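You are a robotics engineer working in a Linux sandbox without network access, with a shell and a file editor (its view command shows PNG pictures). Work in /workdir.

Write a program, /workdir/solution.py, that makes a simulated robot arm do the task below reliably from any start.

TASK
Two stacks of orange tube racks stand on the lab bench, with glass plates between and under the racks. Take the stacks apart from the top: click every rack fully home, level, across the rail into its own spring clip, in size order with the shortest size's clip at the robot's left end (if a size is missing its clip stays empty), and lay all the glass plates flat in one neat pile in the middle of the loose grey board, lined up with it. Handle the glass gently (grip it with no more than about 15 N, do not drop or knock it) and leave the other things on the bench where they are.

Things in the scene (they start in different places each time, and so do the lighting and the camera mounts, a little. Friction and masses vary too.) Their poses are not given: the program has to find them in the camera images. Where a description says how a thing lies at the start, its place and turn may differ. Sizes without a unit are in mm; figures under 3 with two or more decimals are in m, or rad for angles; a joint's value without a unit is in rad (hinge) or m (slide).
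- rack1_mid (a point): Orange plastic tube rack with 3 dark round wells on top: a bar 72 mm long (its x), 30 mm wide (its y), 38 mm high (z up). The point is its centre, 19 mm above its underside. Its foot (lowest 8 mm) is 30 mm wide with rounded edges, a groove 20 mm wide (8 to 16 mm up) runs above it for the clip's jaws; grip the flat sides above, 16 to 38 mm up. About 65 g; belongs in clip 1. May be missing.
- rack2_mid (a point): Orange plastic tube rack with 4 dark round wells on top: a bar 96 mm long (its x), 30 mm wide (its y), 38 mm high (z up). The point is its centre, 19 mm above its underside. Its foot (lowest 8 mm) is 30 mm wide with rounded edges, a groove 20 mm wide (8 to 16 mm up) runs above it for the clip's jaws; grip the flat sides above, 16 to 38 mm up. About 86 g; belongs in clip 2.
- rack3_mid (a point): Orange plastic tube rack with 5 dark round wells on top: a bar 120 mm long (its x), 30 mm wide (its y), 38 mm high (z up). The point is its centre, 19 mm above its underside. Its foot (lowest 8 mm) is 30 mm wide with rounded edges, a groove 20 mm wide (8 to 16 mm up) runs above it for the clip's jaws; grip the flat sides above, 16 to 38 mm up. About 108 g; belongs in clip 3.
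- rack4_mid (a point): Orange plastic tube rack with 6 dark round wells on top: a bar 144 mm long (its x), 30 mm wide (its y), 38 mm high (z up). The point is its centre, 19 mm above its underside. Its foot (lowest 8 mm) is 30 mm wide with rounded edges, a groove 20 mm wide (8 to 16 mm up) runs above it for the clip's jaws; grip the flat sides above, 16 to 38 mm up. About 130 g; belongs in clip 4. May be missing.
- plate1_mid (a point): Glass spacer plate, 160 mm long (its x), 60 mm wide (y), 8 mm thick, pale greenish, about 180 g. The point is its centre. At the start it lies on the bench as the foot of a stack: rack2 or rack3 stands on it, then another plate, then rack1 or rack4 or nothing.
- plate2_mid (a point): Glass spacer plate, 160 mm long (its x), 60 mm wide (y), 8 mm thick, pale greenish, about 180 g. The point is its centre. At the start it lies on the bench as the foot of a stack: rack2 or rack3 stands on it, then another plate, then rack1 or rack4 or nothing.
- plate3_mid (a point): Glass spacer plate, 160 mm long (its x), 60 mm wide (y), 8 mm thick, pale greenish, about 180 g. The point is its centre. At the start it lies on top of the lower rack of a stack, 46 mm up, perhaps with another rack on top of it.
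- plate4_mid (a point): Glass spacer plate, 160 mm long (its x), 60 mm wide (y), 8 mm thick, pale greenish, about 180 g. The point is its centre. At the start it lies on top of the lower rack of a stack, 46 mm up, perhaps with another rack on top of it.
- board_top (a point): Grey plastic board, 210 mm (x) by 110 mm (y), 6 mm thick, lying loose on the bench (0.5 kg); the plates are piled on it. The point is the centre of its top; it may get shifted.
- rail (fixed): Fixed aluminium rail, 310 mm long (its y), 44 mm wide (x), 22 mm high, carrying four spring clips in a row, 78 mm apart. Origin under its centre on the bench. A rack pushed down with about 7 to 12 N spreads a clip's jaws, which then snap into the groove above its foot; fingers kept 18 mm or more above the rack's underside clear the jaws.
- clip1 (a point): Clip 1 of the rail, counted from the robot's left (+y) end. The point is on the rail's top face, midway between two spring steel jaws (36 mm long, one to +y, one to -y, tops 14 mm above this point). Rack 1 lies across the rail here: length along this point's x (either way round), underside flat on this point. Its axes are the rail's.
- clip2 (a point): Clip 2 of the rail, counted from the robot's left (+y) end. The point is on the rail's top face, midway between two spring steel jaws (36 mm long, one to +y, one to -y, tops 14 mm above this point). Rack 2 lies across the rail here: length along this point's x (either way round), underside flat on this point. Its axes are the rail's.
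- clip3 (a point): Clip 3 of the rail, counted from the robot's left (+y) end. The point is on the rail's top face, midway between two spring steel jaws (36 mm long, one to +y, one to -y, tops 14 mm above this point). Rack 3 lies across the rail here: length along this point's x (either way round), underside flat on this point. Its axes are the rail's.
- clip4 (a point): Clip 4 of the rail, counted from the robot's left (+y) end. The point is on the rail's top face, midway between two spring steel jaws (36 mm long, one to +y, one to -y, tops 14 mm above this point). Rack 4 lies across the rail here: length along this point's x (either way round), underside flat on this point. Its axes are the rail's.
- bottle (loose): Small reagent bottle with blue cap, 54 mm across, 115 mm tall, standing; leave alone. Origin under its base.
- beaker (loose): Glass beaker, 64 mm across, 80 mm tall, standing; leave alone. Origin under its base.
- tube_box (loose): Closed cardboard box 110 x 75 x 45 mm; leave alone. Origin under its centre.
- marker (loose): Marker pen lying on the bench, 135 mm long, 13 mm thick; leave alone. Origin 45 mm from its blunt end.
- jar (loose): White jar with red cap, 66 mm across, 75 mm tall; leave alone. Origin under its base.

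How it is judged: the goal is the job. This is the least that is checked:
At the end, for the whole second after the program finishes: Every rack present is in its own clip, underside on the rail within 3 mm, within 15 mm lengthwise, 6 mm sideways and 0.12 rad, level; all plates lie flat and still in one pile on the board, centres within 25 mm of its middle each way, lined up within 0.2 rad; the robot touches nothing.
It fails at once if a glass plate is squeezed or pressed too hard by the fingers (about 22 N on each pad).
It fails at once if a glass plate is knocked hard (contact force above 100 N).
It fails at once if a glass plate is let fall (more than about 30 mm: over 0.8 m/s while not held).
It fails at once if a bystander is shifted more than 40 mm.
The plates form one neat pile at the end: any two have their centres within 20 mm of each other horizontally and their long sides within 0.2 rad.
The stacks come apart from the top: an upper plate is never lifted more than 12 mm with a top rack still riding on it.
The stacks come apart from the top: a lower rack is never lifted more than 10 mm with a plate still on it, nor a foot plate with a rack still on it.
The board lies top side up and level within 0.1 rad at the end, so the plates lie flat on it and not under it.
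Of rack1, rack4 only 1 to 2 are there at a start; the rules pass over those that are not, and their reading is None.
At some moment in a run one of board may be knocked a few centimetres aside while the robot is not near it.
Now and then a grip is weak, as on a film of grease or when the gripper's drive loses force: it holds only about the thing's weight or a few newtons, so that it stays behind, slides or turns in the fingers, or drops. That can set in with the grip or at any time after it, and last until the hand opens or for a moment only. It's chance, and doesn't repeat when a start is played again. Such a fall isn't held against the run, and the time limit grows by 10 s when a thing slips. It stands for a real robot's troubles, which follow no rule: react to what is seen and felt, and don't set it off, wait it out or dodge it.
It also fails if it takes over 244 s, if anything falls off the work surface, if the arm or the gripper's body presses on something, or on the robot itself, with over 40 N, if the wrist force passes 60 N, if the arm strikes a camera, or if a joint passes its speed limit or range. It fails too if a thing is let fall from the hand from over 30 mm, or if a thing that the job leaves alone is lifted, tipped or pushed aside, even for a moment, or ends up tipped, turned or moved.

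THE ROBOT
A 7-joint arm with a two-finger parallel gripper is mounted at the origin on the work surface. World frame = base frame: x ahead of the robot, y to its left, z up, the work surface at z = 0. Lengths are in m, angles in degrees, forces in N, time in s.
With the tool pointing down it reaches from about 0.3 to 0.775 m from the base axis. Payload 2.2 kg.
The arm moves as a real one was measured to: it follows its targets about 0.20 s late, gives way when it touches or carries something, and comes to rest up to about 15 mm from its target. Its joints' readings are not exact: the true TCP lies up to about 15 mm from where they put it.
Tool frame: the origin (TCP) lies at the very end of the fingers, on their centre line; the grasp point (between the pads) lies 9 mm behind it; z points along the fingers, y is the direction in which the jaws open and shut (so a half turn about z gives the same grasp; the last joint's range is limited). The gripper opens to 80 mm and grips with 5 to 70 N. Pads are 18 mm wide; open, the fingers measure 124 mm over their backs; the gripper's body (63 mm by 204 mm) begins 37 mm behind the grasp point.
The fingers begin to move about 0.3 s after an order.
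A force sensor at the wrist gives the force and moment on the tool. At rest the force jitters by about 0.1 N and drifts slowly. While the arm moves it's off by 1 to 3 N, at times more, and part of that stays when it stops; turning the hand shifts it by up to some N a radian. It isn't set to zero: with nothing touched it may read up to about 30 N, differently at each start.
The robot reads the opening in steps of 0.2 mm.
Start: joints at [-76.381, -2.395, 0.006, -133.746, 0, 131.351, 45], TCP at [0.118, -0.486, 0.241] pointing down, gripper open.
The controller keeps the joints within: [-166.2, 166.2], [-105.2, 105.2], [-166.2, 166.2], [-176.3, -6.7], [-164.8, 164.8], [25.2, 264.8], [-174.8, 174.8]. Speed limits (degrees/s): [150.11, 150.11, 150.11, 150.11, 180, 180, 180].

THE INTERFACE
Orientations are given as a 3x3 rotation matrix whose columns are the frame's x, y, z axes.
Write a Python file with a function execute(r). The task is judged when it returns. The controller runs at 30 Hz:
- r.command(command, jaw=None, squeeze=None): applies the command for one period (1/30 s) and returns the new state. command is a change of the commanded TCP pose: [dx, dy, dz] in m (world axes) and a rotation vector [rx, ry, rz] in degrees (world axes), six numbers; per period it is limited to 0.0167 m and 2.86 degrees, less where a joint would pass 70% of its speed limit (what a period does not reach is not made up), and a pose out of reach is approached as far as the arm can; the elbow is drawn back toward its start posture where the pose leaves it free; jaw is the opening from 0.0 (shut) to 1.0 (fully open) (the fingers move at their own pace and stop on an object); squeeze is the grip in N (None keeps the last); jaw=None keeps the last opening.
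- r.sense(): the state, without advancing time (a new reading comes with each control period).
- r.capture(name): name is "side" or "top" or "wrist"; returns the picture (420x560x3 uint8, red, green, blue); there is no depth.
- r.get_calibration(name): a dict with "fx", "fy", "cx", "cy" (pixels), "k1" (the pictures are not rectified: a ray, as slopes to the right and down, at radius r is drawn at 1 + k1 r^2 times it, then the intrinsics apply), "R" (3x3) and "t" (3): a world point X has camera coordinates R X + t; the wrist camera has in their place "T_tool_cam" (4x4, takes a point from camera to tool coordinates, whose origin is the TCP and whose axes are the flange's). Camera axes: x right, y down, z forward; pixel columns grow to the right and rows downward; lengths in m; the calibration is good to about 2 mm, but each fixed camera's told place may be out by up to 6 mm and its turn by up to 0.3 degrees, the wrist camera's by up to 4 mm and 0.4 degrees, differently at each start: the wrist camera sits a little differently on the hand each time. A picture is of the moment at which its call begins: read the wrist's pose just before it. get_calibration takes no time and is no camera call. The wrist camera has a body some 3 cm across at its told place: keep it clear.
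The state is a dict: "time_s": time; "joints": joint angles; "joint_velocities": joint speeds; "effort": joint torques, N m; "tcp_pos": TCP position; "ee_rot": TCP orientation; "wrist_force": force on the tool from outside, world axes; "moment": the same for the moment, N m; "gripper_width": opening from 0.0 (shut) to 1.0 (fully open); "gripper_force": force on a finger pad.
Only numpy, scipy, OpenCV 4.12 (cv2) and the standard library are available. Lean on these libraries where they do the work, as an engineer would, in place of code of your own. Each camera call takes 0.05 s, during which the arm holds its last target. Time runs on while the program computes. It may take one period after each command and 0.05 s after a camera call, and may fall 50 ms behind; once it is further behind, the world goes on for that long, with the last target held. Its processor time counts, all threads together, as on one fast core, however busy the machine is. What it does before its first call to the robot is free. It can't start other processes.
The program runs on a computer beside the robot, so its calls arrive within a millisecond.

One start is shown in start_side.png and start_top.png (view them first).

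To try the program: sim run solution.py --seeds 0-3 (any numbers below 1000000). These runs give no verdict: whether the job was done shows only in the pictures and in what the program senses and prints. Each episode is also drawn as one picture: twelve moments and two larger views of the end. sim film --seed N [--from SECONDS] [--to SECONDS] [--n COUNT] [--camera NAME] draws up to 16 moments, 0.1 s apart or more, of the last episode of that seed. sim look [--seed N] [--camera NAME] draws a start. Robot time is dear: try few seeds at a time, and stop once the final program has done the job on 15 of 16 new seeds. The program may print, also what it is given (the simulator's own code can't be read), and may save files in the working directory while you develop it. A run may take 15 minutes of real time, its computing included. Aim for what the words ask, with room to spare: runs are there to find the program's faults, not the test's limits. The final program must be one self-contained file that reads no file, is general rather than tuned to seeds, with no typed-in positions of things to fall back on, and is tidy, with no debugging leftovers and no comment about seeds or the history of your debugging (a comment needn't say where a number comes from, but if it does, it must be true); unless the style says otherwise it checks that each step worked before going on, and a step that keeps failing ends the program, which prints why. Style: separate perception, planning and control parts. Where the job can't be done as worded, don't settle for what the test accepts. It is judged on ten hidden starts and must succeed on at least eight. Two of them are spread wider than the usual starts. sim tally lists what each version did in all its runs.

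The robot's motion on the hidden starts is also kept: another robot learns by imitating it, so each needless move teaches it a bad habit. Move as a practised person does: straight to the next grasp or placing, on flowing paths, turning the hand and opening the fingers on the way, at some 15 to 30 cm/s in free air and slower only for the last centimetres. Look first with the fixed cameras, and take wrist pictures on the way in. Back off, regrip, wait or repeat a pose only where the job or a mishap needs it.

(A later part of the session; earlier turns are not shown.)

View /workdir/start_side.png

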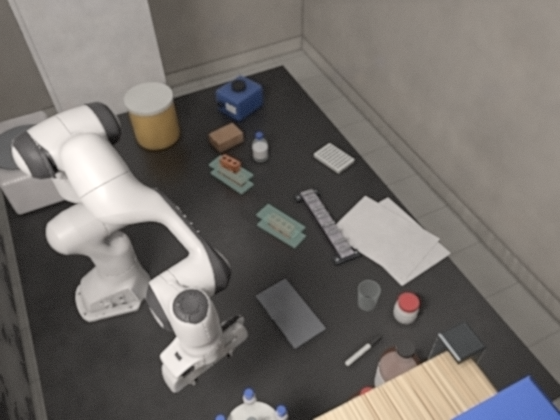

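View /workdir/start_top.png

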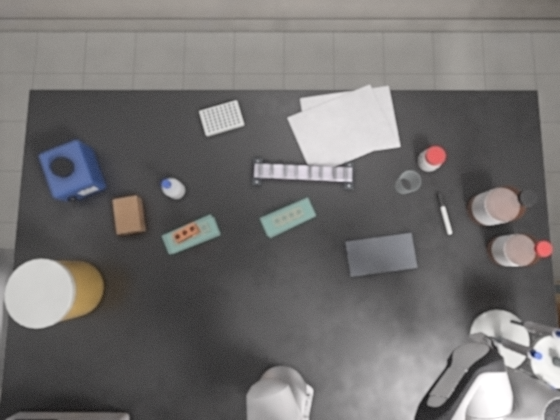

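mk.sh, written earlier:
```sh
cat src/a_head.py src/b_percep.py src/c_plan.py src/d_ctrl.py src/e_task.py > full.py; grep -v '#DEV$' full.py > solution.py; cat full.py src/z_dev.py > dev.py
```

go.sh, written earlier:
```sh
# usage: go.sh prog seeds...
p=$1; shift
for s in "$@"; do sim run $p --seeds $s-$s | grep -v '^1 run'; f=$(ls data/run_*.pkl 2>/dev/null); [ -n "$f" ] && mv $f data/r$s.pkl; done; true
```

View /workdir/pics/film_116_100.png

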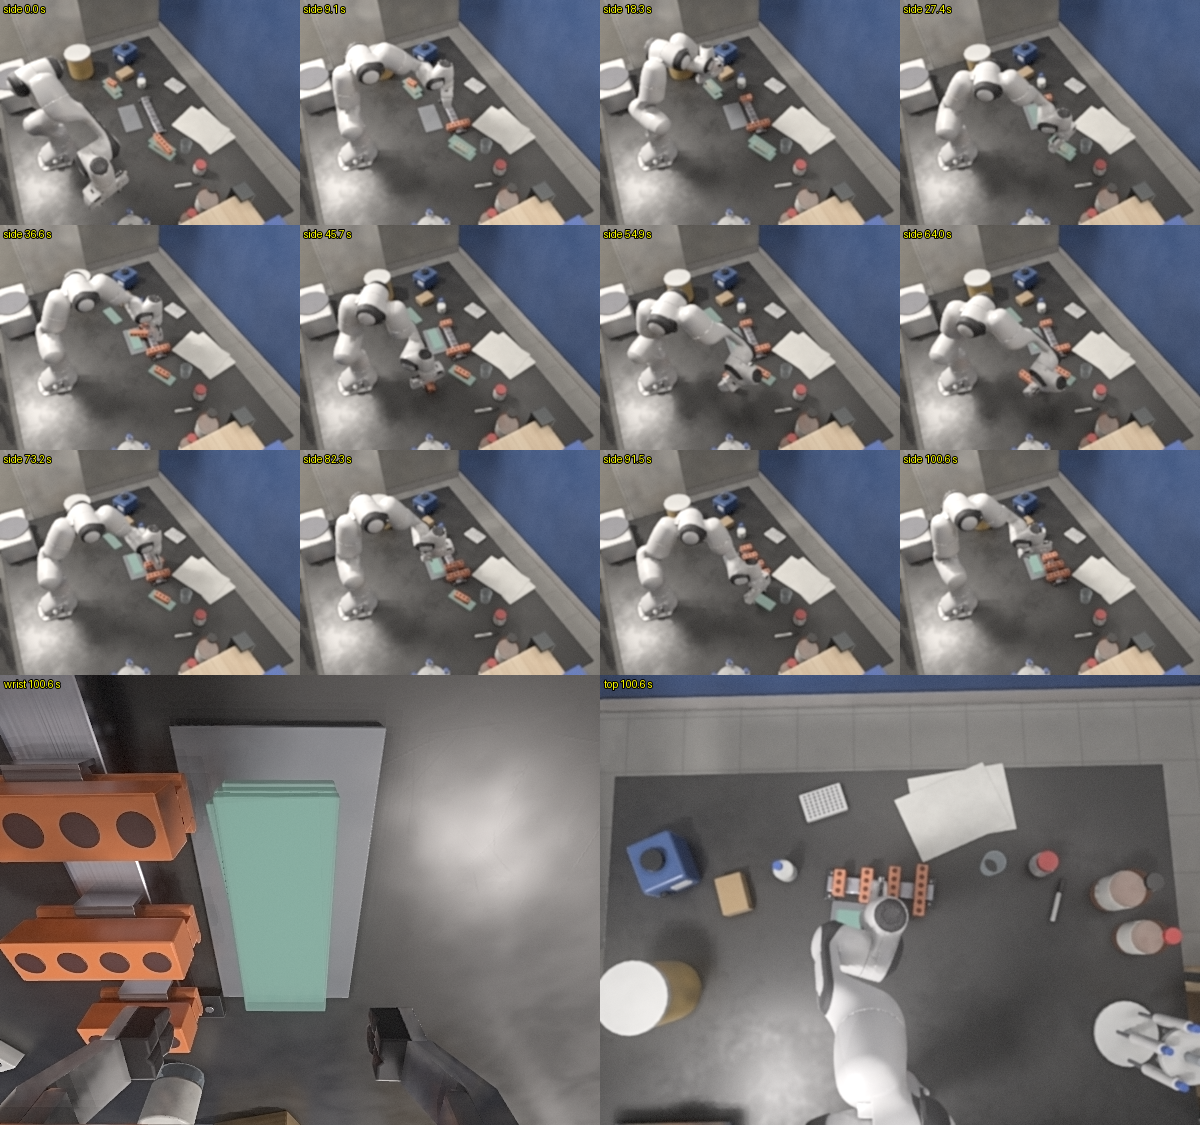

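```bash
cd /workdir && sh mk.sh && wc solution.py && cat solution.py | sed -n 1,620p
```

```bash
cd /workdir && cat mk.sh go.sh; wc src/*; sim tally | tail -30
```

```text
 1883 10594 89704 solution.py
"""Take two stacks of tube racks and glass plates apart: racks into their clips, plates onto the board.

Parts: geometry, perception (fixed-camera survey, wrist-camera tracking with self-calibration),
planning (order, grasps, routes), control (servo loop, gripper, contact) and the task itself.
Units are m, rad, N and s. A thing's frame lies at the centre of its top face, z up.
"""
from collections import deque, namedtuple
from contextlib import suppress
from functools import lru_cache
from itertools import product

import cv2
import numpy as np
from scipy.optimize import least_squares
from scipy.spatial.transform import Rotation

cv2.setNumThreads(1)

PLATE = np.array([0.160, 0.060, 0.008])
BOARD = np.array([0.210, 0.110, 0.006])
RAIL = np.array([0.044, 0.310, 0.022])
BOX = np.array([0.110, 0.075, 0.045])
MARKER_BARREL = np.array([0.090, 0.013, 0.013])
RACK_HEIGHT = 0.038
RACK = {k: np.array([0.048 + 0.024 * k, 0.030, RACK_HEIGHT]) for k in (1, 2, 3, 4)}
WELL_PITCH, WELL_RISE = 0.024, 0.0008
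CLIP_PITCH, JAW_HEIGHT = 0.078, 0.014
BOLTS = [np.array([x, y, -0.0115]) for x in (-0.034, 0.034) for y in (-0.148, 0.148)]
BOLT_RADIUS = 0.004
FULL_OPENING = 0.080


class Failure(Exception):
    """The job cannot go on."""


class Mishap(Exception):
    """A step went wrong and is worth another try."""


# ======================================================================== geometry

def frame(position, yaw=0.0):
    c, s = np.cos(yaw), np.sin(yaw)
    T = np.eye(4)
    T[:2, :2] = [[c, -s], [s, c]]
    T[:3, 3] = position
    return T


def twist(v):
    """The pose given by a shift and a rotation vector."""
    T = np.eye(4)
    T[:3, :3] = cv2.Rodrigues(np.array(v[3:], float))[0]
    T[:3, 3] = v[:3]
    return T


def apply(T, X):
    return np.asarray(X) @ T[:3, :3].T + T[:3, 3]


def gap(A, B):
    """Shift and rotation vector, in the common axes, that take pose B to pose A."""
    return np.r_[A[:3, 3] - B[:3, 3], Rotation.from_matrix(A[:3, :3] @ B[:3, :3].T).as_rotvec()]


def moved(T, v):
    """Pose T after the shift and rotation vector v; undoes gap."""
    return frame(T[:3, 3] + v[:3]) @ twist(np.r_[0, 0, 0, v[3:]]) @ frame(-T[:3, 3]) @ T


def relative(A, B):
    """Pose B seen from frame A."""
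    return np.linalg.solve(A, B)


def carry(A, B):
    """Matrix that expresses a small motion of frame A as a motion of the attached frame B."""
    T = relative(A, B)
    M = np.kron(np.eye(2), T[:3, :3].T)
    M[:3, 3:] = T[:3, :3].T @ np.cross(np.eye(3), T[:3, 3]).T
    return M


def yaw_of(T):
    return np.arctan2(T[1, 0], T[0, 0])


def wrap(angle, period=2 * np.pi):
    return (angle + period / 2) % period - period / 2


def tilt_of(T):
    return np.arccos(np.clip(T[2, 2], -1, 1))


def corners(size):
    """Corners of a box in its own frame: the top four anticlockwise, then the bottom four."""
    top = np.array([[1, -1, 0], [1, 1, 0], [-1, 1, 0], [-1, -1, 0]]) * size / 2
    return np.vstack([top, top - [0, 0, size[2]]])


DOWN = twist([0, 0, 0, np.pi, 0, 0])
HALF_TURN = frame((0, 0, 0), np.pi)
TURNS = (np.eye(4), HALF_TURN)


def hand_pose(p):
    """Tool pose of the hand coordinates (x, y, z, yaw, pitch, roll); zero angles point it down."""
    T = frame(p[:3])
    T[:3, :3] = Rotation.from_euler("ZYX", p[3:]).as_matrix()
    return T @ DOWN


def hand_coordinates(T, yaw_near):
    p = np.r_[T[:3, 3], Rotation.from_matrix((T @ DOWN)[:3, :3]).as_euler("ZYX")]
    p[3] = yaw_near + wrap(p[3] - yaw_near)
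    return p


LINKS = [twist([0, 0, 0, alpha * np.pi / 2, 0, 0]) @ frame((a, 0, d)) for a, d, alpha in (
    (0, 0.333, 0), (0, 0, -1), (0, 0.316, 1), (0.0825, 0, 1), (-0.0825, 0.384, -1), (0, 0, 1), (0.088, 0, 1))]
LAST_LINK = frame((0, 0, 0.2192), -np.pi / 4)


def kinematics(q):
    """Tool pose and its Jacobian (world axes) at the joint angles q."""
    T, joints = np.eye(4), []
    for link, angle in zip(LINKS, q):
        T = T @ link @ frame((0, 0, 0), angle)
        joints.append(T)
    T, joints = T @ LAST_LINK, np.array(joints)
    axes = joints[:, :3, 2]
    return T, np.vstack([np.cross(axes, T[:3, 3] - joints[:, :3, 3]).T, axes.T])


# ======================================================================== perception

class Thing:
    """A box-shaped thing. Its pose is in the world, or in the tool frame while it is held."""

    def __init__(self, kind, size, pose, number=None):
        self.kind, self.size, self.pose, self.number = kind, size, pose, number
        self.held, self.sightings, self.mishaps, self.set_downs = False, 0, 0, 0

    def __str__(self):
        return f"{self.kind} {self.number}" if self.number else self.kind

    def identify(self, number):
        self.number, self.size = number, RACK[number]


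Obstacle = namedtuple("Obstacle", "x y yaw half_x half_y radius top")


def box_obstacle(pose, size, pad=0.0):
    top = apply(pose, corners(size))[:, 2].max()
    return Obstacle(pose[0, 3], pose[1, 3], yaw_of(pose), size[0] / 2, size[1] / 2, pad, top)


def plan_distance(X, o):
    """Signed distance, seen from above, from the points X to an obstacle."""
    dx, dy = X[..., 0] - o.x, X[..., 1] - o.y
    c, s = np.cos(o.yaw), np.sin(o.yaw)
    a, b = np.abs(c * dx + s * dy) - o.half_x, np.abs(c * dy - s * dx) - o.half_y
    return np.hypot(np.maximum(a, 0), np.maximum(b, 0)) + np.minimum(np.maximum(a, b), 0) - o.radius


class View:
    """One picture: its camera model, colour features and a mask of the pixels that may be used."""

    def __init__(self, image, cal, pose=None, joints=None, rates=None):
        if pose is None:
            pose = frame(-cal["R"].T @ cal["t"])
            pose[:3, :3] = cal["R"].T
        self.pose, self.joints, self.rates, self.k1 = pose, joints, rates, cal["k1"]
        self.focal, self.centre = np.array([cal["fx"], cal["fy"]]), np.array([cal["cx"], cal["cy"]])
        few = image[::8, ::8].reshape(-1, 3) + 1.0
        few /= few.mean(1, keepdims=True)
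        neutral = np.ptp(few, axis=1) <= np.quantile(np.ptp(few, axis=1), 0.5)
        r, g, b = cv2.split(cv2.transform(image.astype(np.float32), np.diag(1 / np.median(few[neutral], axis=0))))
        self.grey, self.green, self.blue = (r + g + b) / 3, g - r, b - r
        self.red, self.clear = image[..., 0], np.ones_like(self.grey)

    @property
    def orange(self):
        """High on orange plastic, even where glare burns it out to white."""
        return 3.0 * cv2.subtract(self.red, 238) - self.blue

    @property
    def coloured(self):
        """Equally high on green glass and on orange plastic, zero on anything grey."""
        return 4 * self.green - 3 * self.blue

    def project(self, X):
        P = (X - self.pose[:3, 3]) @ self.pose[:3, :3]
        u = np.clip(P[..., :2] / np.maximum(P[..., 2:], 1e-3), -2.5, 2.5)
        return u * (1 + self.k1 * (u[..., :1] ** 2 + u[..., 1:] ** 2)) * self.focal + self.centre

    def to_plane(self, uv, z):
        drawn = u = (np.asarray(uv, float) - self.centre) / self.focal
        for _ in range(3):
            u = drawn / (1 + self.k1 * (u ** 2).sum(-1, keepdims=True))
        ray = np.concatenate([u, np.ones_like(u[..., :1])], -1) @ self.pose[:3, :3].T
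        return self.pose[:3, 3] + ray * (z - self.pose[2, 3]) / ray[..., 2:]

    def hide(self, solids, glass=()):
        """Use every pixel but those behind the solids and on the glass's outlines (convex sets of world points)."""
        self.clear = np.ones_like(self.grey)
        for i, points in enumerate([*solids, *glass]):
            hull = cv2.convexHull(self.project(points).round().astype(np.int32))
            cv2.polylines(self.clear, [hull], True, 0, 7)
            if i < len(solids):
                cv2.fillConvexPoly(self.clear, hull, 0)


def sample(image, uv):
    return cv2.remap(image, uv.astype(np.float32), None, cv2.INTER_LINEAR)


def grid_points(xs, ys, z):
    return np.stack(np.broadcast_arrays(xs[None], ys[:, None], z), -1)


def gradients(image):
    return cv2.Sobel(image, -1, 1, 0, scale=0.25), cv2.Sobel(image, -1, 0, 1, scale=0.25)


def fan(reach, step):
    """Turns within +-reach degrees, in rad."""
    return np.radians(step * np.arange(-(reach // step), reach // step + 1))


def search_outline(layers, guess, size, span, turns, res, contrast, weakest=0.0, fill=None):
    """Best (score, pose) of a rectangle that is brighter inside, within span and turns of the guess.

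    layers are (view, feature) pairs. weakest weights the worst of the four sides;
    fill is the feature level expected inside.
    """
    half = np.round(size[:2] / 2 / res).astype(int)
    free = int(np.ceil(span / res))
    extent = half + free + 2
    n = int(np.hypot(*extent)) + 1
    axis = np.arange(-n, n + 1) * res
    X = apply(guess, grid_points(axis, axis, 0.0))
    patches = []
    for view, feature in layers:
        uv = view.project(X)
        patches.append(cv2.merge([sample(feature, uv), cv2.erode(sample(view.clear, uv), None)]))

    def cut(image, dx, dy):
        x, y = extent + (dx, dy) - free
        return image[y:y + 2 * free + 1, x:x + 2 * free + 1]

    best = (-np.inf, guess)
    for turn in turns:
        turned = frame((0, 0, 0), turn)
        warp = np.c_[turned[:2, :2], n - turned[:2, :2] @ extent]
        sides = 0
        for patch in patches:
            f, usable = cv2.split(cv2.warpAffine(patch, warp, tuple(2 * extent + 1),
                                                 flags=cv2.INTER_LINEAR | cv2.WARP_INVERSE_MAP))
            gx, gy = gradients(f)
            weight = usable / np.sqrt(gx * gx + gy * gy + contrast ** 2)
            ex, ey = cv2.blur(gx * weight, (1, 2 * half[1] - 1)), cv2.blur(gy * weight, (2 * half[0] - 1, 1))
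            sides = sides + np.stack([cut(ex, -half[0], 0), -cut(ex, half[0], 0),
                                      cut(ey, 0, -half[1]), -cut(ey, 0, half[1])])
            if fill:
                sides = sides + 0.5 * cut(cv2.blur(np.clip(f / fill, 0, 1), tuple(2 * half - 1)), 0, 0)
        _, score, _, at = cv2.minMaxLoc(((1 - weakest) * sides.mean(0) + weakest * sides.min(0)) / len(patches))
        if score > best[0]:
            best = (score, guess @ turned @ frame(np.r_[(np.array(at) - free) * res, 0]))
    return best


def board_feature(view):
    return view.grey + 4 * np.clip(view.blue, -3, 12)


# ---------------------------------------------------------------- survey with the fixed cameras

REACH_XS, REACH_YS = np.arange(0.15, 0.85, 0.004), np.arange(-0.6, 0.6, 0.004)
REACH_MIDDLE = (REACH_XS.mean(), REACH_YS.mean())
BENCH = grid_points(REACH_XS, REACH_YS, 0.0)
SURVEY_ERROR = 0.006


def bench_map(view, feature, z):
    """A feature seen from above on the plane at height z, over the arm's reach."""
    return sample(feature, view.project(grid_points(REACH_XS, REACH_YS, z)))


def map_peak(score):
    _, top, _, (i, j) = cv2.minMaxLoc(score)
    return top, REACH_XS[i], REACH_YS[j]


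def distance_map(at):
    return np.linalg.norm(BENCH[..., :2] - at, axis=-1)


def polar_kernel(reach):
    n = int(reach / (REACH_XS[1] - REACH_XS[0])) + 1
    y, x = np.mgrid[-n:n + 1, -n:n + 1] * (REACH_XS[1] - REACH_XS[0])
    return np.hypot(x, y), np.arctan2(y, x)


def survey_rail(top):
    score, pose = search_outline([(top, top.grey)], frame((*REACH_MIDDLE, RAIL[2])), RAIL,
                                 0.35, fan(60, 2.5), 0.004, 40, weakest=0.5, fill=200)
    if score < 0.7:
        raise Failure("the rail was not found")
    _, pose = search_outline([(top, top.grey)], pose, RAIL, 0.006, fan(2, 0.5), 0.0015, 20)
    return Thing("rail", RAIL, pose)


def search_board(view, guess, span):
    return search_outline([(view, board_feature(view))], guess, BOARD, span, fan(30, 1.5), 0.003, 10, weakest=0.5)


def survey_board(views):
    """The board. The side camera is shifted so that it agrees with the top camera about it."""
    score, pose = search_outline([(v, board_feature(v)) for v in views], frame((*REACH_MIDDLE, BOARD[2])), BOARD,
                                 0.5, fan(90, 4), 0.005, 12, weakest=0.5)
    if score < 0.3:
        raise Failure("the board was not found")
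    (_, from_top), (score, from_side) = (search_board(view, pose, 0.024) for view in views)
    if score > 0.6:
        views[1].pose[:2, 3] += from_top[:2, 3] - from_side[:2, 3]
    return Thing("board", BOARD, from_top)


def survey_stacks(views):
    """The two stacks, each a list of things from the bottom up. The hidden lower rack is only guessed."""
    top, both = views[0], [(v, v.coloured) for v in views]
    step = RACK_HEIGHT + PLATE[2]
    glass = ((top.green > 12) & (top.coloured > 25)).astype(np.float32)
    density = cv2.GaussianBlur(bench_map(top, glass, step + PLATE[2]), (0, 0), 11)
    stacks = []
    for _ in range(2):
        amount, x, y = map_peak(density)
        if amount < 0.04:
            raise Failure("fewer than two stacks were found")
        _, upper = search_outline(both[:1], frame((x, y, step + PLATE[2])), PLATE, 0.06, fan(90, 5), 0.004, 25, fill=40)
        _, upper = search_outline(both, upper, PLATE, 0.009, fan(9, 3), 0.003, 25, fill=40)
        _, foot = search_outline(both, upper @ frame((0, 0, -step)), PLATE, 0.018, fan(21, 3), 0.003, 25, fill=40)
        stack = [Thing("plate", PLATE, foot), Thing("rack", RACK[3], upper @ frame((0, 0, -PLATE[2]))),
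                 Thing("plate", PLATE, upper)]
        fits = {k: search_outline([(top, -top.green)], upper @ frame((0, 0, RACK_HEIGHT)), RACK[k],
                                  0.05, fan(52, 4), 0.003, 40, weakest=0.5) for k in (1, 4)}
        number = max(fits, key=lambda k: fits[k][0])
        if fits[number][0] > 0.2:
            stack.append(Thing("rack", RACK[number], fits[number][1], number))
        stacks.append(stack)
        density[plan_distance(BENCH, box_obstacle(upper, PLATE)) < 0.06] = 0
    return stacks


def survey_confirms(views, rack):
    """Whether the top or the side camera shows a rack where it is believed to be."""
    return any(search_outline([(view, -view.green)], rack.pose, rack.size, 0.01, fan(2, 2), 0.002, 10,
                              weakest=0.5, fill=40)[0] > least for view, least in zip(views, (1.0, 0.8)))


def survey_cap(views, colour, radius, z):
    """Where both cameras see a disc of the given colour at height z, as the top camera places it."""
    rho, _ = polar_kernel(radius + 0.02)
    disc, surround = rho < radius, (rho > radius + 0.006) & (rho < radius + 0.02)
    kernel = disc / disc.sum() - surround / surround.sum()
    top, side = (cv2.filter2D(bench_map(v, np.maximum(colour(v), 0), z), -1, kernel) for v in views)
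    return map_peak(top * (distance_map(map_peak(np.minimum(top, side))[1:]) < 0.015))[1:]


def survey_beaker(views, radius, height, taken):
    """Where the cameras see a colourless rim and base, away from the obstacles already known.

    Glare can all but hide the glass, so a close runner-up is given as well.
    """
    rho, angle = polar_kernel(radius + 0.01)
    rim = np.exp(-0.5 * ((rho - radius) / 0.0024) ** 2)
    score = 0
    for view in views:
        feature = cv2.GaussianBlur(view.grey + 2 * view.green, (0, 0), 0.6)
        plain = cv2.erode((np.abs(view.green) < 18).astype(np.float32), None, iterations=3)
        for z in (0.0, height):
            gx, gy = gradients(bench_map(view, feature, z))
            weight = bench_map(view, plain, z) / (gx * gx + gy * gy + 16)
            score = (score + cv2.filter2D((gx * gx - gy * gy) * weight, -1, rim * np.cos(2 * angle))
                     + cv2.filter2D(2 * gx * gy * weight, -1, rim * np.sin(2 * angle)))
    for obstacle in taken:
        score[plan_distance(BENCH, obstacle) < radius - SURVEY_ERROR] = 0
    best, *first = map_peak(score)
    score[distance_map(first) < radius] = 0
    next_best, *second = map_peak(score)
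    return [first, second] if next_best > 0.83 * best else [first]


def survey_bystanders(views, things):
    """Bottle (cap and body), jar, box, marker and beaker as obstacles."""
    def cylinder(at, radius, top):
        return Obstacle(*at, 0.0, 0.0, 0.0, radius + SURVEY_ERROR, top)

    bottle = survey_cap(views, lambda v: v.blue, 0.013, 0.110)
    jar = survey_cap(views, lambda v: -v.green - 1.5 * np.abs(v.green - v.blue), 0.033, 0.073)
    top = views[0]
    cardboard = np.maximum(-top.blue - 2 * np.abs(2.05 * top.green - top.blue), 0)
    _, box = search_outline([(top, cardboard)], frame((*REACH_MIDDLE, BOX[2])), BOX,
                            0.6, fan(90, 6), 0.006, 30, weakest=0.5, fill=40)
    ridges = cv2.morphologyEx(top.grey, cv2.MORPH_TOPHAT, np.ones((9, 9)))
    ridges *= cv2.blur(np.abs(top.green), (7, 7)) < 8
    _, marker = search_outline([(top, ridges)], frame((*REACH_MIDDLE, MARKER_BARREL[2] / 2)),
                               MARKER_BARREL, 0.55, fan(90, 6), 0.005, 40, fill=60)
    found = [cylinder(bottle, 0.014, 0.115), cylinder(bottle, 0.027, 0.095), cylinder(jar, 0.033, 0.075),
             box_obstacle(box, BOX, SURVEY_ERROR),
             box_obstacle(marker @ frame((0, 0, MARKER_BARREL[2] / 2)), MARKER_BARREL * [2, 1, 1], SURVEY_ERROR)]
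    beakers = survey_beaker(views, 0.032, 0.080, found + [box_obstacle(t.pose, t.size) for t in things])
    return found + [cylinder(beaker, 0.032, 0.080) for beaker in beakers]


# ---------------------------------------------------------------- features in wrist pictures

Edges = namedtuple("Edges", "points along")          # model edges, with the brighter side on their left
Marks = namedtuple("Marks", "points pixels normals")  # model points and the image lines they belong on


def join(parts):
    return type(parts[0])(*(np.concatenate(column) for column in zip(*parts)))


def segment(a, b, step):
    a, b = np.array(a, float), np.array(b, float)
    length = np.linalg.norm(b - a)
    n = max(int(length / step), 2)
    return Edges(a + (b - a) * (np.arange(n)[:, None] + 0.5) / n, np.tile((b - a) / length, (n, 1)))


def ring(centre, radius, n=12):
    a = np.arange(n) * 2 * np.pi / n
    return Edges(centre + radius * np.c_[np.cos(a), np.sin(a), 0 * a], np.c_[-np.sin(a), np.cos(a), 0 * a])


def silhouette(size, eye):
    """The four sides of a flat box's outline: a side's lower edge where the eye sees that side."""
    top, sides = corners(size)[:4], []
    for a, b in zip(top, np.roll(top, -1, axis=0)):
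        middle = (a + b) / 2
        drop = [0, 0, -size[2] * ((eye - middle) @ middle > 0)]
        sides.append(segment(a + drop, b + drop, 0.004))
    return sides


def pad_edges(opening):
    """Where the dark pads meet the white fingers, and the pads' tips."""
    def both(a, b, step):
        a, b = (np.array(p) / 1000 + [0, opening / 2, 0] for p in (a, b))
        return join([segment(a, b, step), segment(b * [1, -1, 1], a * [1, -1, 1], step)])

    return both((8.1, 9.6, -5.6), (8.1, 9.6, -18.6), 0.001), both((8.1, 2, -3.4), (8.1, 7, -3.4), 0.0005)


def finger_solids(opening):
    pad = list(product((-0.010, 0.010), (0, 0.015), (0.001, -0.018)))
    shank = list(product((-0.011, 0.011), (0.007, 0.015), (-0.015,))) + \
        list(product((-0.012, 0.012), (0.002, 0.028), (-0.046,)))
    return [(np.array(part) + [0, opening / 2, 0]) * [1, side, 1] for part in (pad, shank) for side in (1, -1)]


def drawn_edges(view, pose, edges):
    """Pixels, directions and normals (towards the brighter side) of model edges."""
    uv = view.project(apply(pose, edges.points))
    along = view.project(apply(pose, edges.points + 0.001 * edges.along)) - uv
    along /= np.linalg.norm(along, axis=1, keepdims=True) + 1e-9
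    return uv, along, np.c_[along[:, 1], -along[:, 0]]


def edge_scores(view, feature, pose, edges, shifts, contrast, signed=True):
    """How well the edges, shifted in their own frame by each of the shifts, lie on image edges."""
    _, _, normals = drawn_edges(view, pose, edges)
    at = view.project(apply(pose, edges.points + shifts[:, None]))
    step = sample(feature, at + 1.3 * normals) - sample(feature, at - 1.3 * normals)
    return ((step if signed else np.abs(step)) / (np.abs(step) + contrast) * sample(view.clear, at)).mean(1)


def find_edges(view, feature, pose, edges, reach, contrast, signed=True):
    """Marks for the image edges within reach pixels of the model's, and the number of points in view."""
    uv, along, normals = drawn_edges(view, pose, edges)
    steps = np.arange(-reach - 2, reach + 3)
    line = uv[:, None] + steps[:, None] * normals[:, None]
    profile = sum(sample(feature, line + k * along[:, None]) for k in (-1.5, 0, 1.5)) / 3
    slope = profile[:, 2:] - profile[:, :-2]
    slope = slope if signed else np.abs(slope)
    inner = slope[:, 1:-1]
    peak = (inner >= slope[:, :-2]) & (inner > slope[:, 2:])
    i, k = np.arange(len(uv)), np.argmax(inner * peak * (1 - 0.5 * (steps[2:-2] / reach) ** 2), axis=1)
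    a, b, c = slope[i, k], slope[i, k + 1], slope[i, k + 2]
    offset = k - reach + 0.5 * (a - c) / np.minimum(a - 2 * b + c, -1e-6)
    in_view = sample(view.clear, line).min(axis=1) > 0.99
    good = in_view & peak[i, k] & (b > contrast)
    return Marks(edges.points[good], (uv + offset[:, None] * normals)[good], normals[good]), in_view.sum()


def mark_errors(view, pose, marks):
    return ((view.project(apply(pose, marks.points)) - marks.pixels) * marks.normals).sum(axis=1)


def find_wells(view, z):
    """Centres and diameters of the round dark holes in orange faces, taken as lying level at height z."""
    orange = np.clip(view.orange, 0, 255).astype(np.uint8)
    smooth = cv2.blur(orange, (3, 3))
    level = cv2.morphologyEx(smooth, cv2.MORPH_CLOSE, np.ones((91, 91), np.uint8))
    nearby = cv2.dilate(smooth, cv2.getStructuringElement(cv2.MORPH_ELLIPSE, (11, 11)))
    mask = ((orange > np.maximum(nearby // 2, level // 4)) & (level > 35)).astype(np.uint8)
    contours, tree = cv2.findContours(mask, cv2.RETR_CCOMP, cv2.CHAIN_APPROX_NONE)
    centres, sizes = [], []
    for contour, (_, _, _, parent) in zip(contours, tree[0] if contours else []):
        if parent >= 0 and len(contour) > 30 and view.clear[tuple(contour[:, 0].mean(axis=0).astype(int)[::-1])]:
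            rim = (1000 * view.to_plane(contour[:, 0], z)[:, :2]).astype(np.float32)
            centre, (short, long), _ = cv2.fitEllipse(rim)
            if short > 0.7 * long and abs(cv2.contourArea(rim) / (np.pi / 4 * short * long) - 1) < 0.06:
                centres.append([centre[0] / 1000, centre[1] / 1000, z])
                sizes.append((short + long) / 2000)
    return np.reshape(centres, (-1, 3)), np.array(sizes)


def row_goes_on(view, row):
    """For both ends of a row of wells, whether one more follows that was not made out."""
    step = (row[-1] - row[0]) / (len(row) - 1)
    across = np.outer([0, 0.48, -0.48], np.cross(step, [0, 0, 1]))
    middle, left, right = sample(view.orange, view.project(across[:, None] + [row[0] - step, row[-1] + step]))
    return np.minimum(left, right) > np.maximum(1.6 * middle, 18)


def well_marks(view, row, number):
    """Marks for a row of wells, given in order from the rack's +x end."""
    points = np.array([[((number + 1) / 2 - i) * WELL_PITCH, 0, WELL_RISE] for i in range(len(row))])
    return Marks(np.repeat(points, 2, axis=0), np.repeat(view.project(row), 2, axis=0), np.tile(np.eye(2), (len(row), 1)))


def flat_feature(view, thing):
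    """The feature in which a thing's outline stands out, and the least step at its edge."""
    if thing.kind == "board":
        return board_feature(view), 3.5
    return (view.green, 1.5) if thing.kind == "plate" else (-view.blue, 6)


def well_rows(centres, sizes):
    """The wells grouped into straight rows of neighbours."""
    rows, left = [], set(range(len(centres)))
    while left:
        group = [left.pop()]
        for i in group:
            near = {j for j in left if 1.1 < np.linalg.norm(centres[i] - centres[j]) / sizes[i] < 2.1
                    and 0.8 < sizes[j] / sizes[i] < 1.25}
            left -= near
            group += near
        if len(group) > 1:
            row = centres[group]
            axis = np.linalg.svd(row - row.mean(axis=0))[2][0]
            rows.append(row[np.argsort(row @ axis)])
    return rows


# ---------------------------------------------------------------- tracking and self-calibration

Fit = namedtuple("Fit", "delta covariance pose")
SETTLED = np.array([0.0028, 0.002, 0.005, 0.005, 0.03, 0.02])
SURVEYED = np.array([0.006, 0.006, 0.0002, 0.001, 0.001, 0.03])
LOOSE = np.array([0.02, 0.02, 0.0005, 0.004, 0.004, 0.3])
FALLEN = np.array([0.02, 0.02, 0.01, 0.1, 0.1, 0.3])
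GRIPPED = np.array([0.008, 0.0003, 0.004, 0.006, 0.1, 0.006])


class Tracker:
    """Kalman filter over the joints' offsets, the wrist camera's seat and lag, and the poses of things."""

    PICTURE_NOISE = np.diag(np.square([0.0003] * 3 + [0.002] * 3))
    DRIFT = np.eye(7) * 0.0002 ** 2

    def __init__(self, cal):
        self.cal = cal
        self.offsets, self.mount, self.lag = np.zeros(7), np.array(cal["T_tool_cam"]), 0.002
        self.covariance = np.diag(np.square([0.012] * 7 + [0.003] * 3 + [0.007] * 3 + [0.003]))
        self.slots = {}

    def tool(self, joints):
        return kinematics(joints + self.offsets)[0]

    def view(self, image, joints, rates):
        joints = joints - self.lag * rates
        return View(image, self.cal, self.tool(joints) @ self.mount, joints, rates)

    def world_pose(self, thing, joints):
        return self.tool(joints) @ thing.pose if thing.held else thing.pose

    def put(self, thing, pose, sigma, held=False):
        """Start a thing's estimate afresh."""
        if thing not in self.slots:
            self.slots[thing] = slice(len(self.covariance), len(self.covariance) + 6)
            self.covariance = np.pad(self.covariance, (0, 6))
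        slot = self.slots[thing]
        self.covariance[slot], self.covariance[:, slot] = 0, 0
        self.covariance[slot, slot] = np.diag(np.square(sigma))
        thing.pose, thing.held, thing.sightings = pose, held, 0

    def loosen(self, thing, sigma):
        self.covariance[self.slots[thing], self.slots[thing]] += np.diag(np.square(sigma))

    def predict(self, thing, joints, rates=np.zeros(7)):
        """A thing's world pose, how it seems to move with the filter's state, and its uncertainty."""
        tool, jacobian = kinematics(joints + self.offsets)
        pose = tool @ thing.pose if thing.held else thing.pose
        H = np.zeros((6, len(self.covariance)))
        if not thing.held:
            H[:, :7] = -carry(frame(tool[:3, 3]), pose) @ jacobian
            H[:, 13] = -H[:, :7] @ rates
        H[:, 7:13] = -carry(tool @ self.mount, pose)
        H[:, self.slots[thing]] = np.eye(6)
        return pose, H, H @ self.covariance @ H.T + self.PICTURE_NOISE
```

```text
cat src/a_head.py src/b_percep.py src/c_plan.py src/d_ctrl.py src/e_task.py > full.py; grep -v '#DEV$' full.py > solution.py; cat full.py src/z_dev.py > dev.py
# usage: go.sh prog seeds...
p=$1; shift
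for s in "$@"; do sim run $p --seeds $s-$s | grep -v '^1 run'; f=$(ls data/run_*.pkl 2>/dev/null); [ -n "$f" ] && mv $f data/r$s.pkl; done; true
  136   613  4132 src/a_head.py
  710  4363 35510 src/b_percep.py
  393  2524 19378 src/c_plan.py
  176  1042  9034 src/d_ctrl.py
  474  2105 22251 src/e_task.py
   14   107   794 src/fault.py
    6    45   325 src/touch.py
   40   256  2148 src/z_dev.py
 1949 11055 93572 total
versions 1-8: 97 runs
version 9, dev2.py: 2 runs, on seeds 1-2; peak wrist force 19 N, highest fall 1 mm, largest shift of a thing to be left alone 0 mm
version 10, dev2.py: 3 runs, on seeds 6,8,33; peak wrist force 15 N, highest fall 2 mm, largest shift of a thing to be left alone 4 mm
version 11, dev2.py: 2 runs, on seeds 6,33; peak wrist force 15 N, highest fall 0 mm, largest shift of a thing to be left alone 4 mm
version 12, dev.py: 4 runs, on seeds 100-103; peak wrist force 19 N, highest fall 0 mm, largest shift of a thing to be left alone 169 mm
version 13, dev.py: 2 runs, on seeds 102,220; peak wrist force 43 N, highest fall 15 mm, largest shift of a thing to be left alone 0 mm
version 14, dev.py: 1 runs, on seeds 220; peak wrist force 16 N, highest fall 0 mm, largest shift of a thing to be left alone 0 mm
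version 15, dev3.py: 1 runs, on seeds 103; peak wrist force 2 N, highest fall 68 mm, largest shift of a thing to be left alone 0 mm
version 16, dev3.py: 1 runs, on seeds 103; peak wrist force 13 N, highest fall 68 mm, largest shift of a thing to be left alone 0 mm
version 17, dev3.py: 1 runs, on seeds 103; peak wrist force 2 N, highest fall 58 mm, largest shift of a thing to be left alone 0 mm
version 18, dev3.py: 1 runs, on seeds 103; peak wrist force 18 N, highest fall 66 mm, largest shift of a thing to be left alone 0 mm
version 19, dev3.py: 1 runs, on seeds 100; peak wrist force 29 N, highest fall 32 mm, largest shift of a thing to be left alone 0 mm
version 20, dev3.py: 1 runs, on seeds 101; peak wrist force 22 N, highest fall 10 mm, largest shift of a thing to be left alone 0 mm
The program as it stands hasn't run.
```

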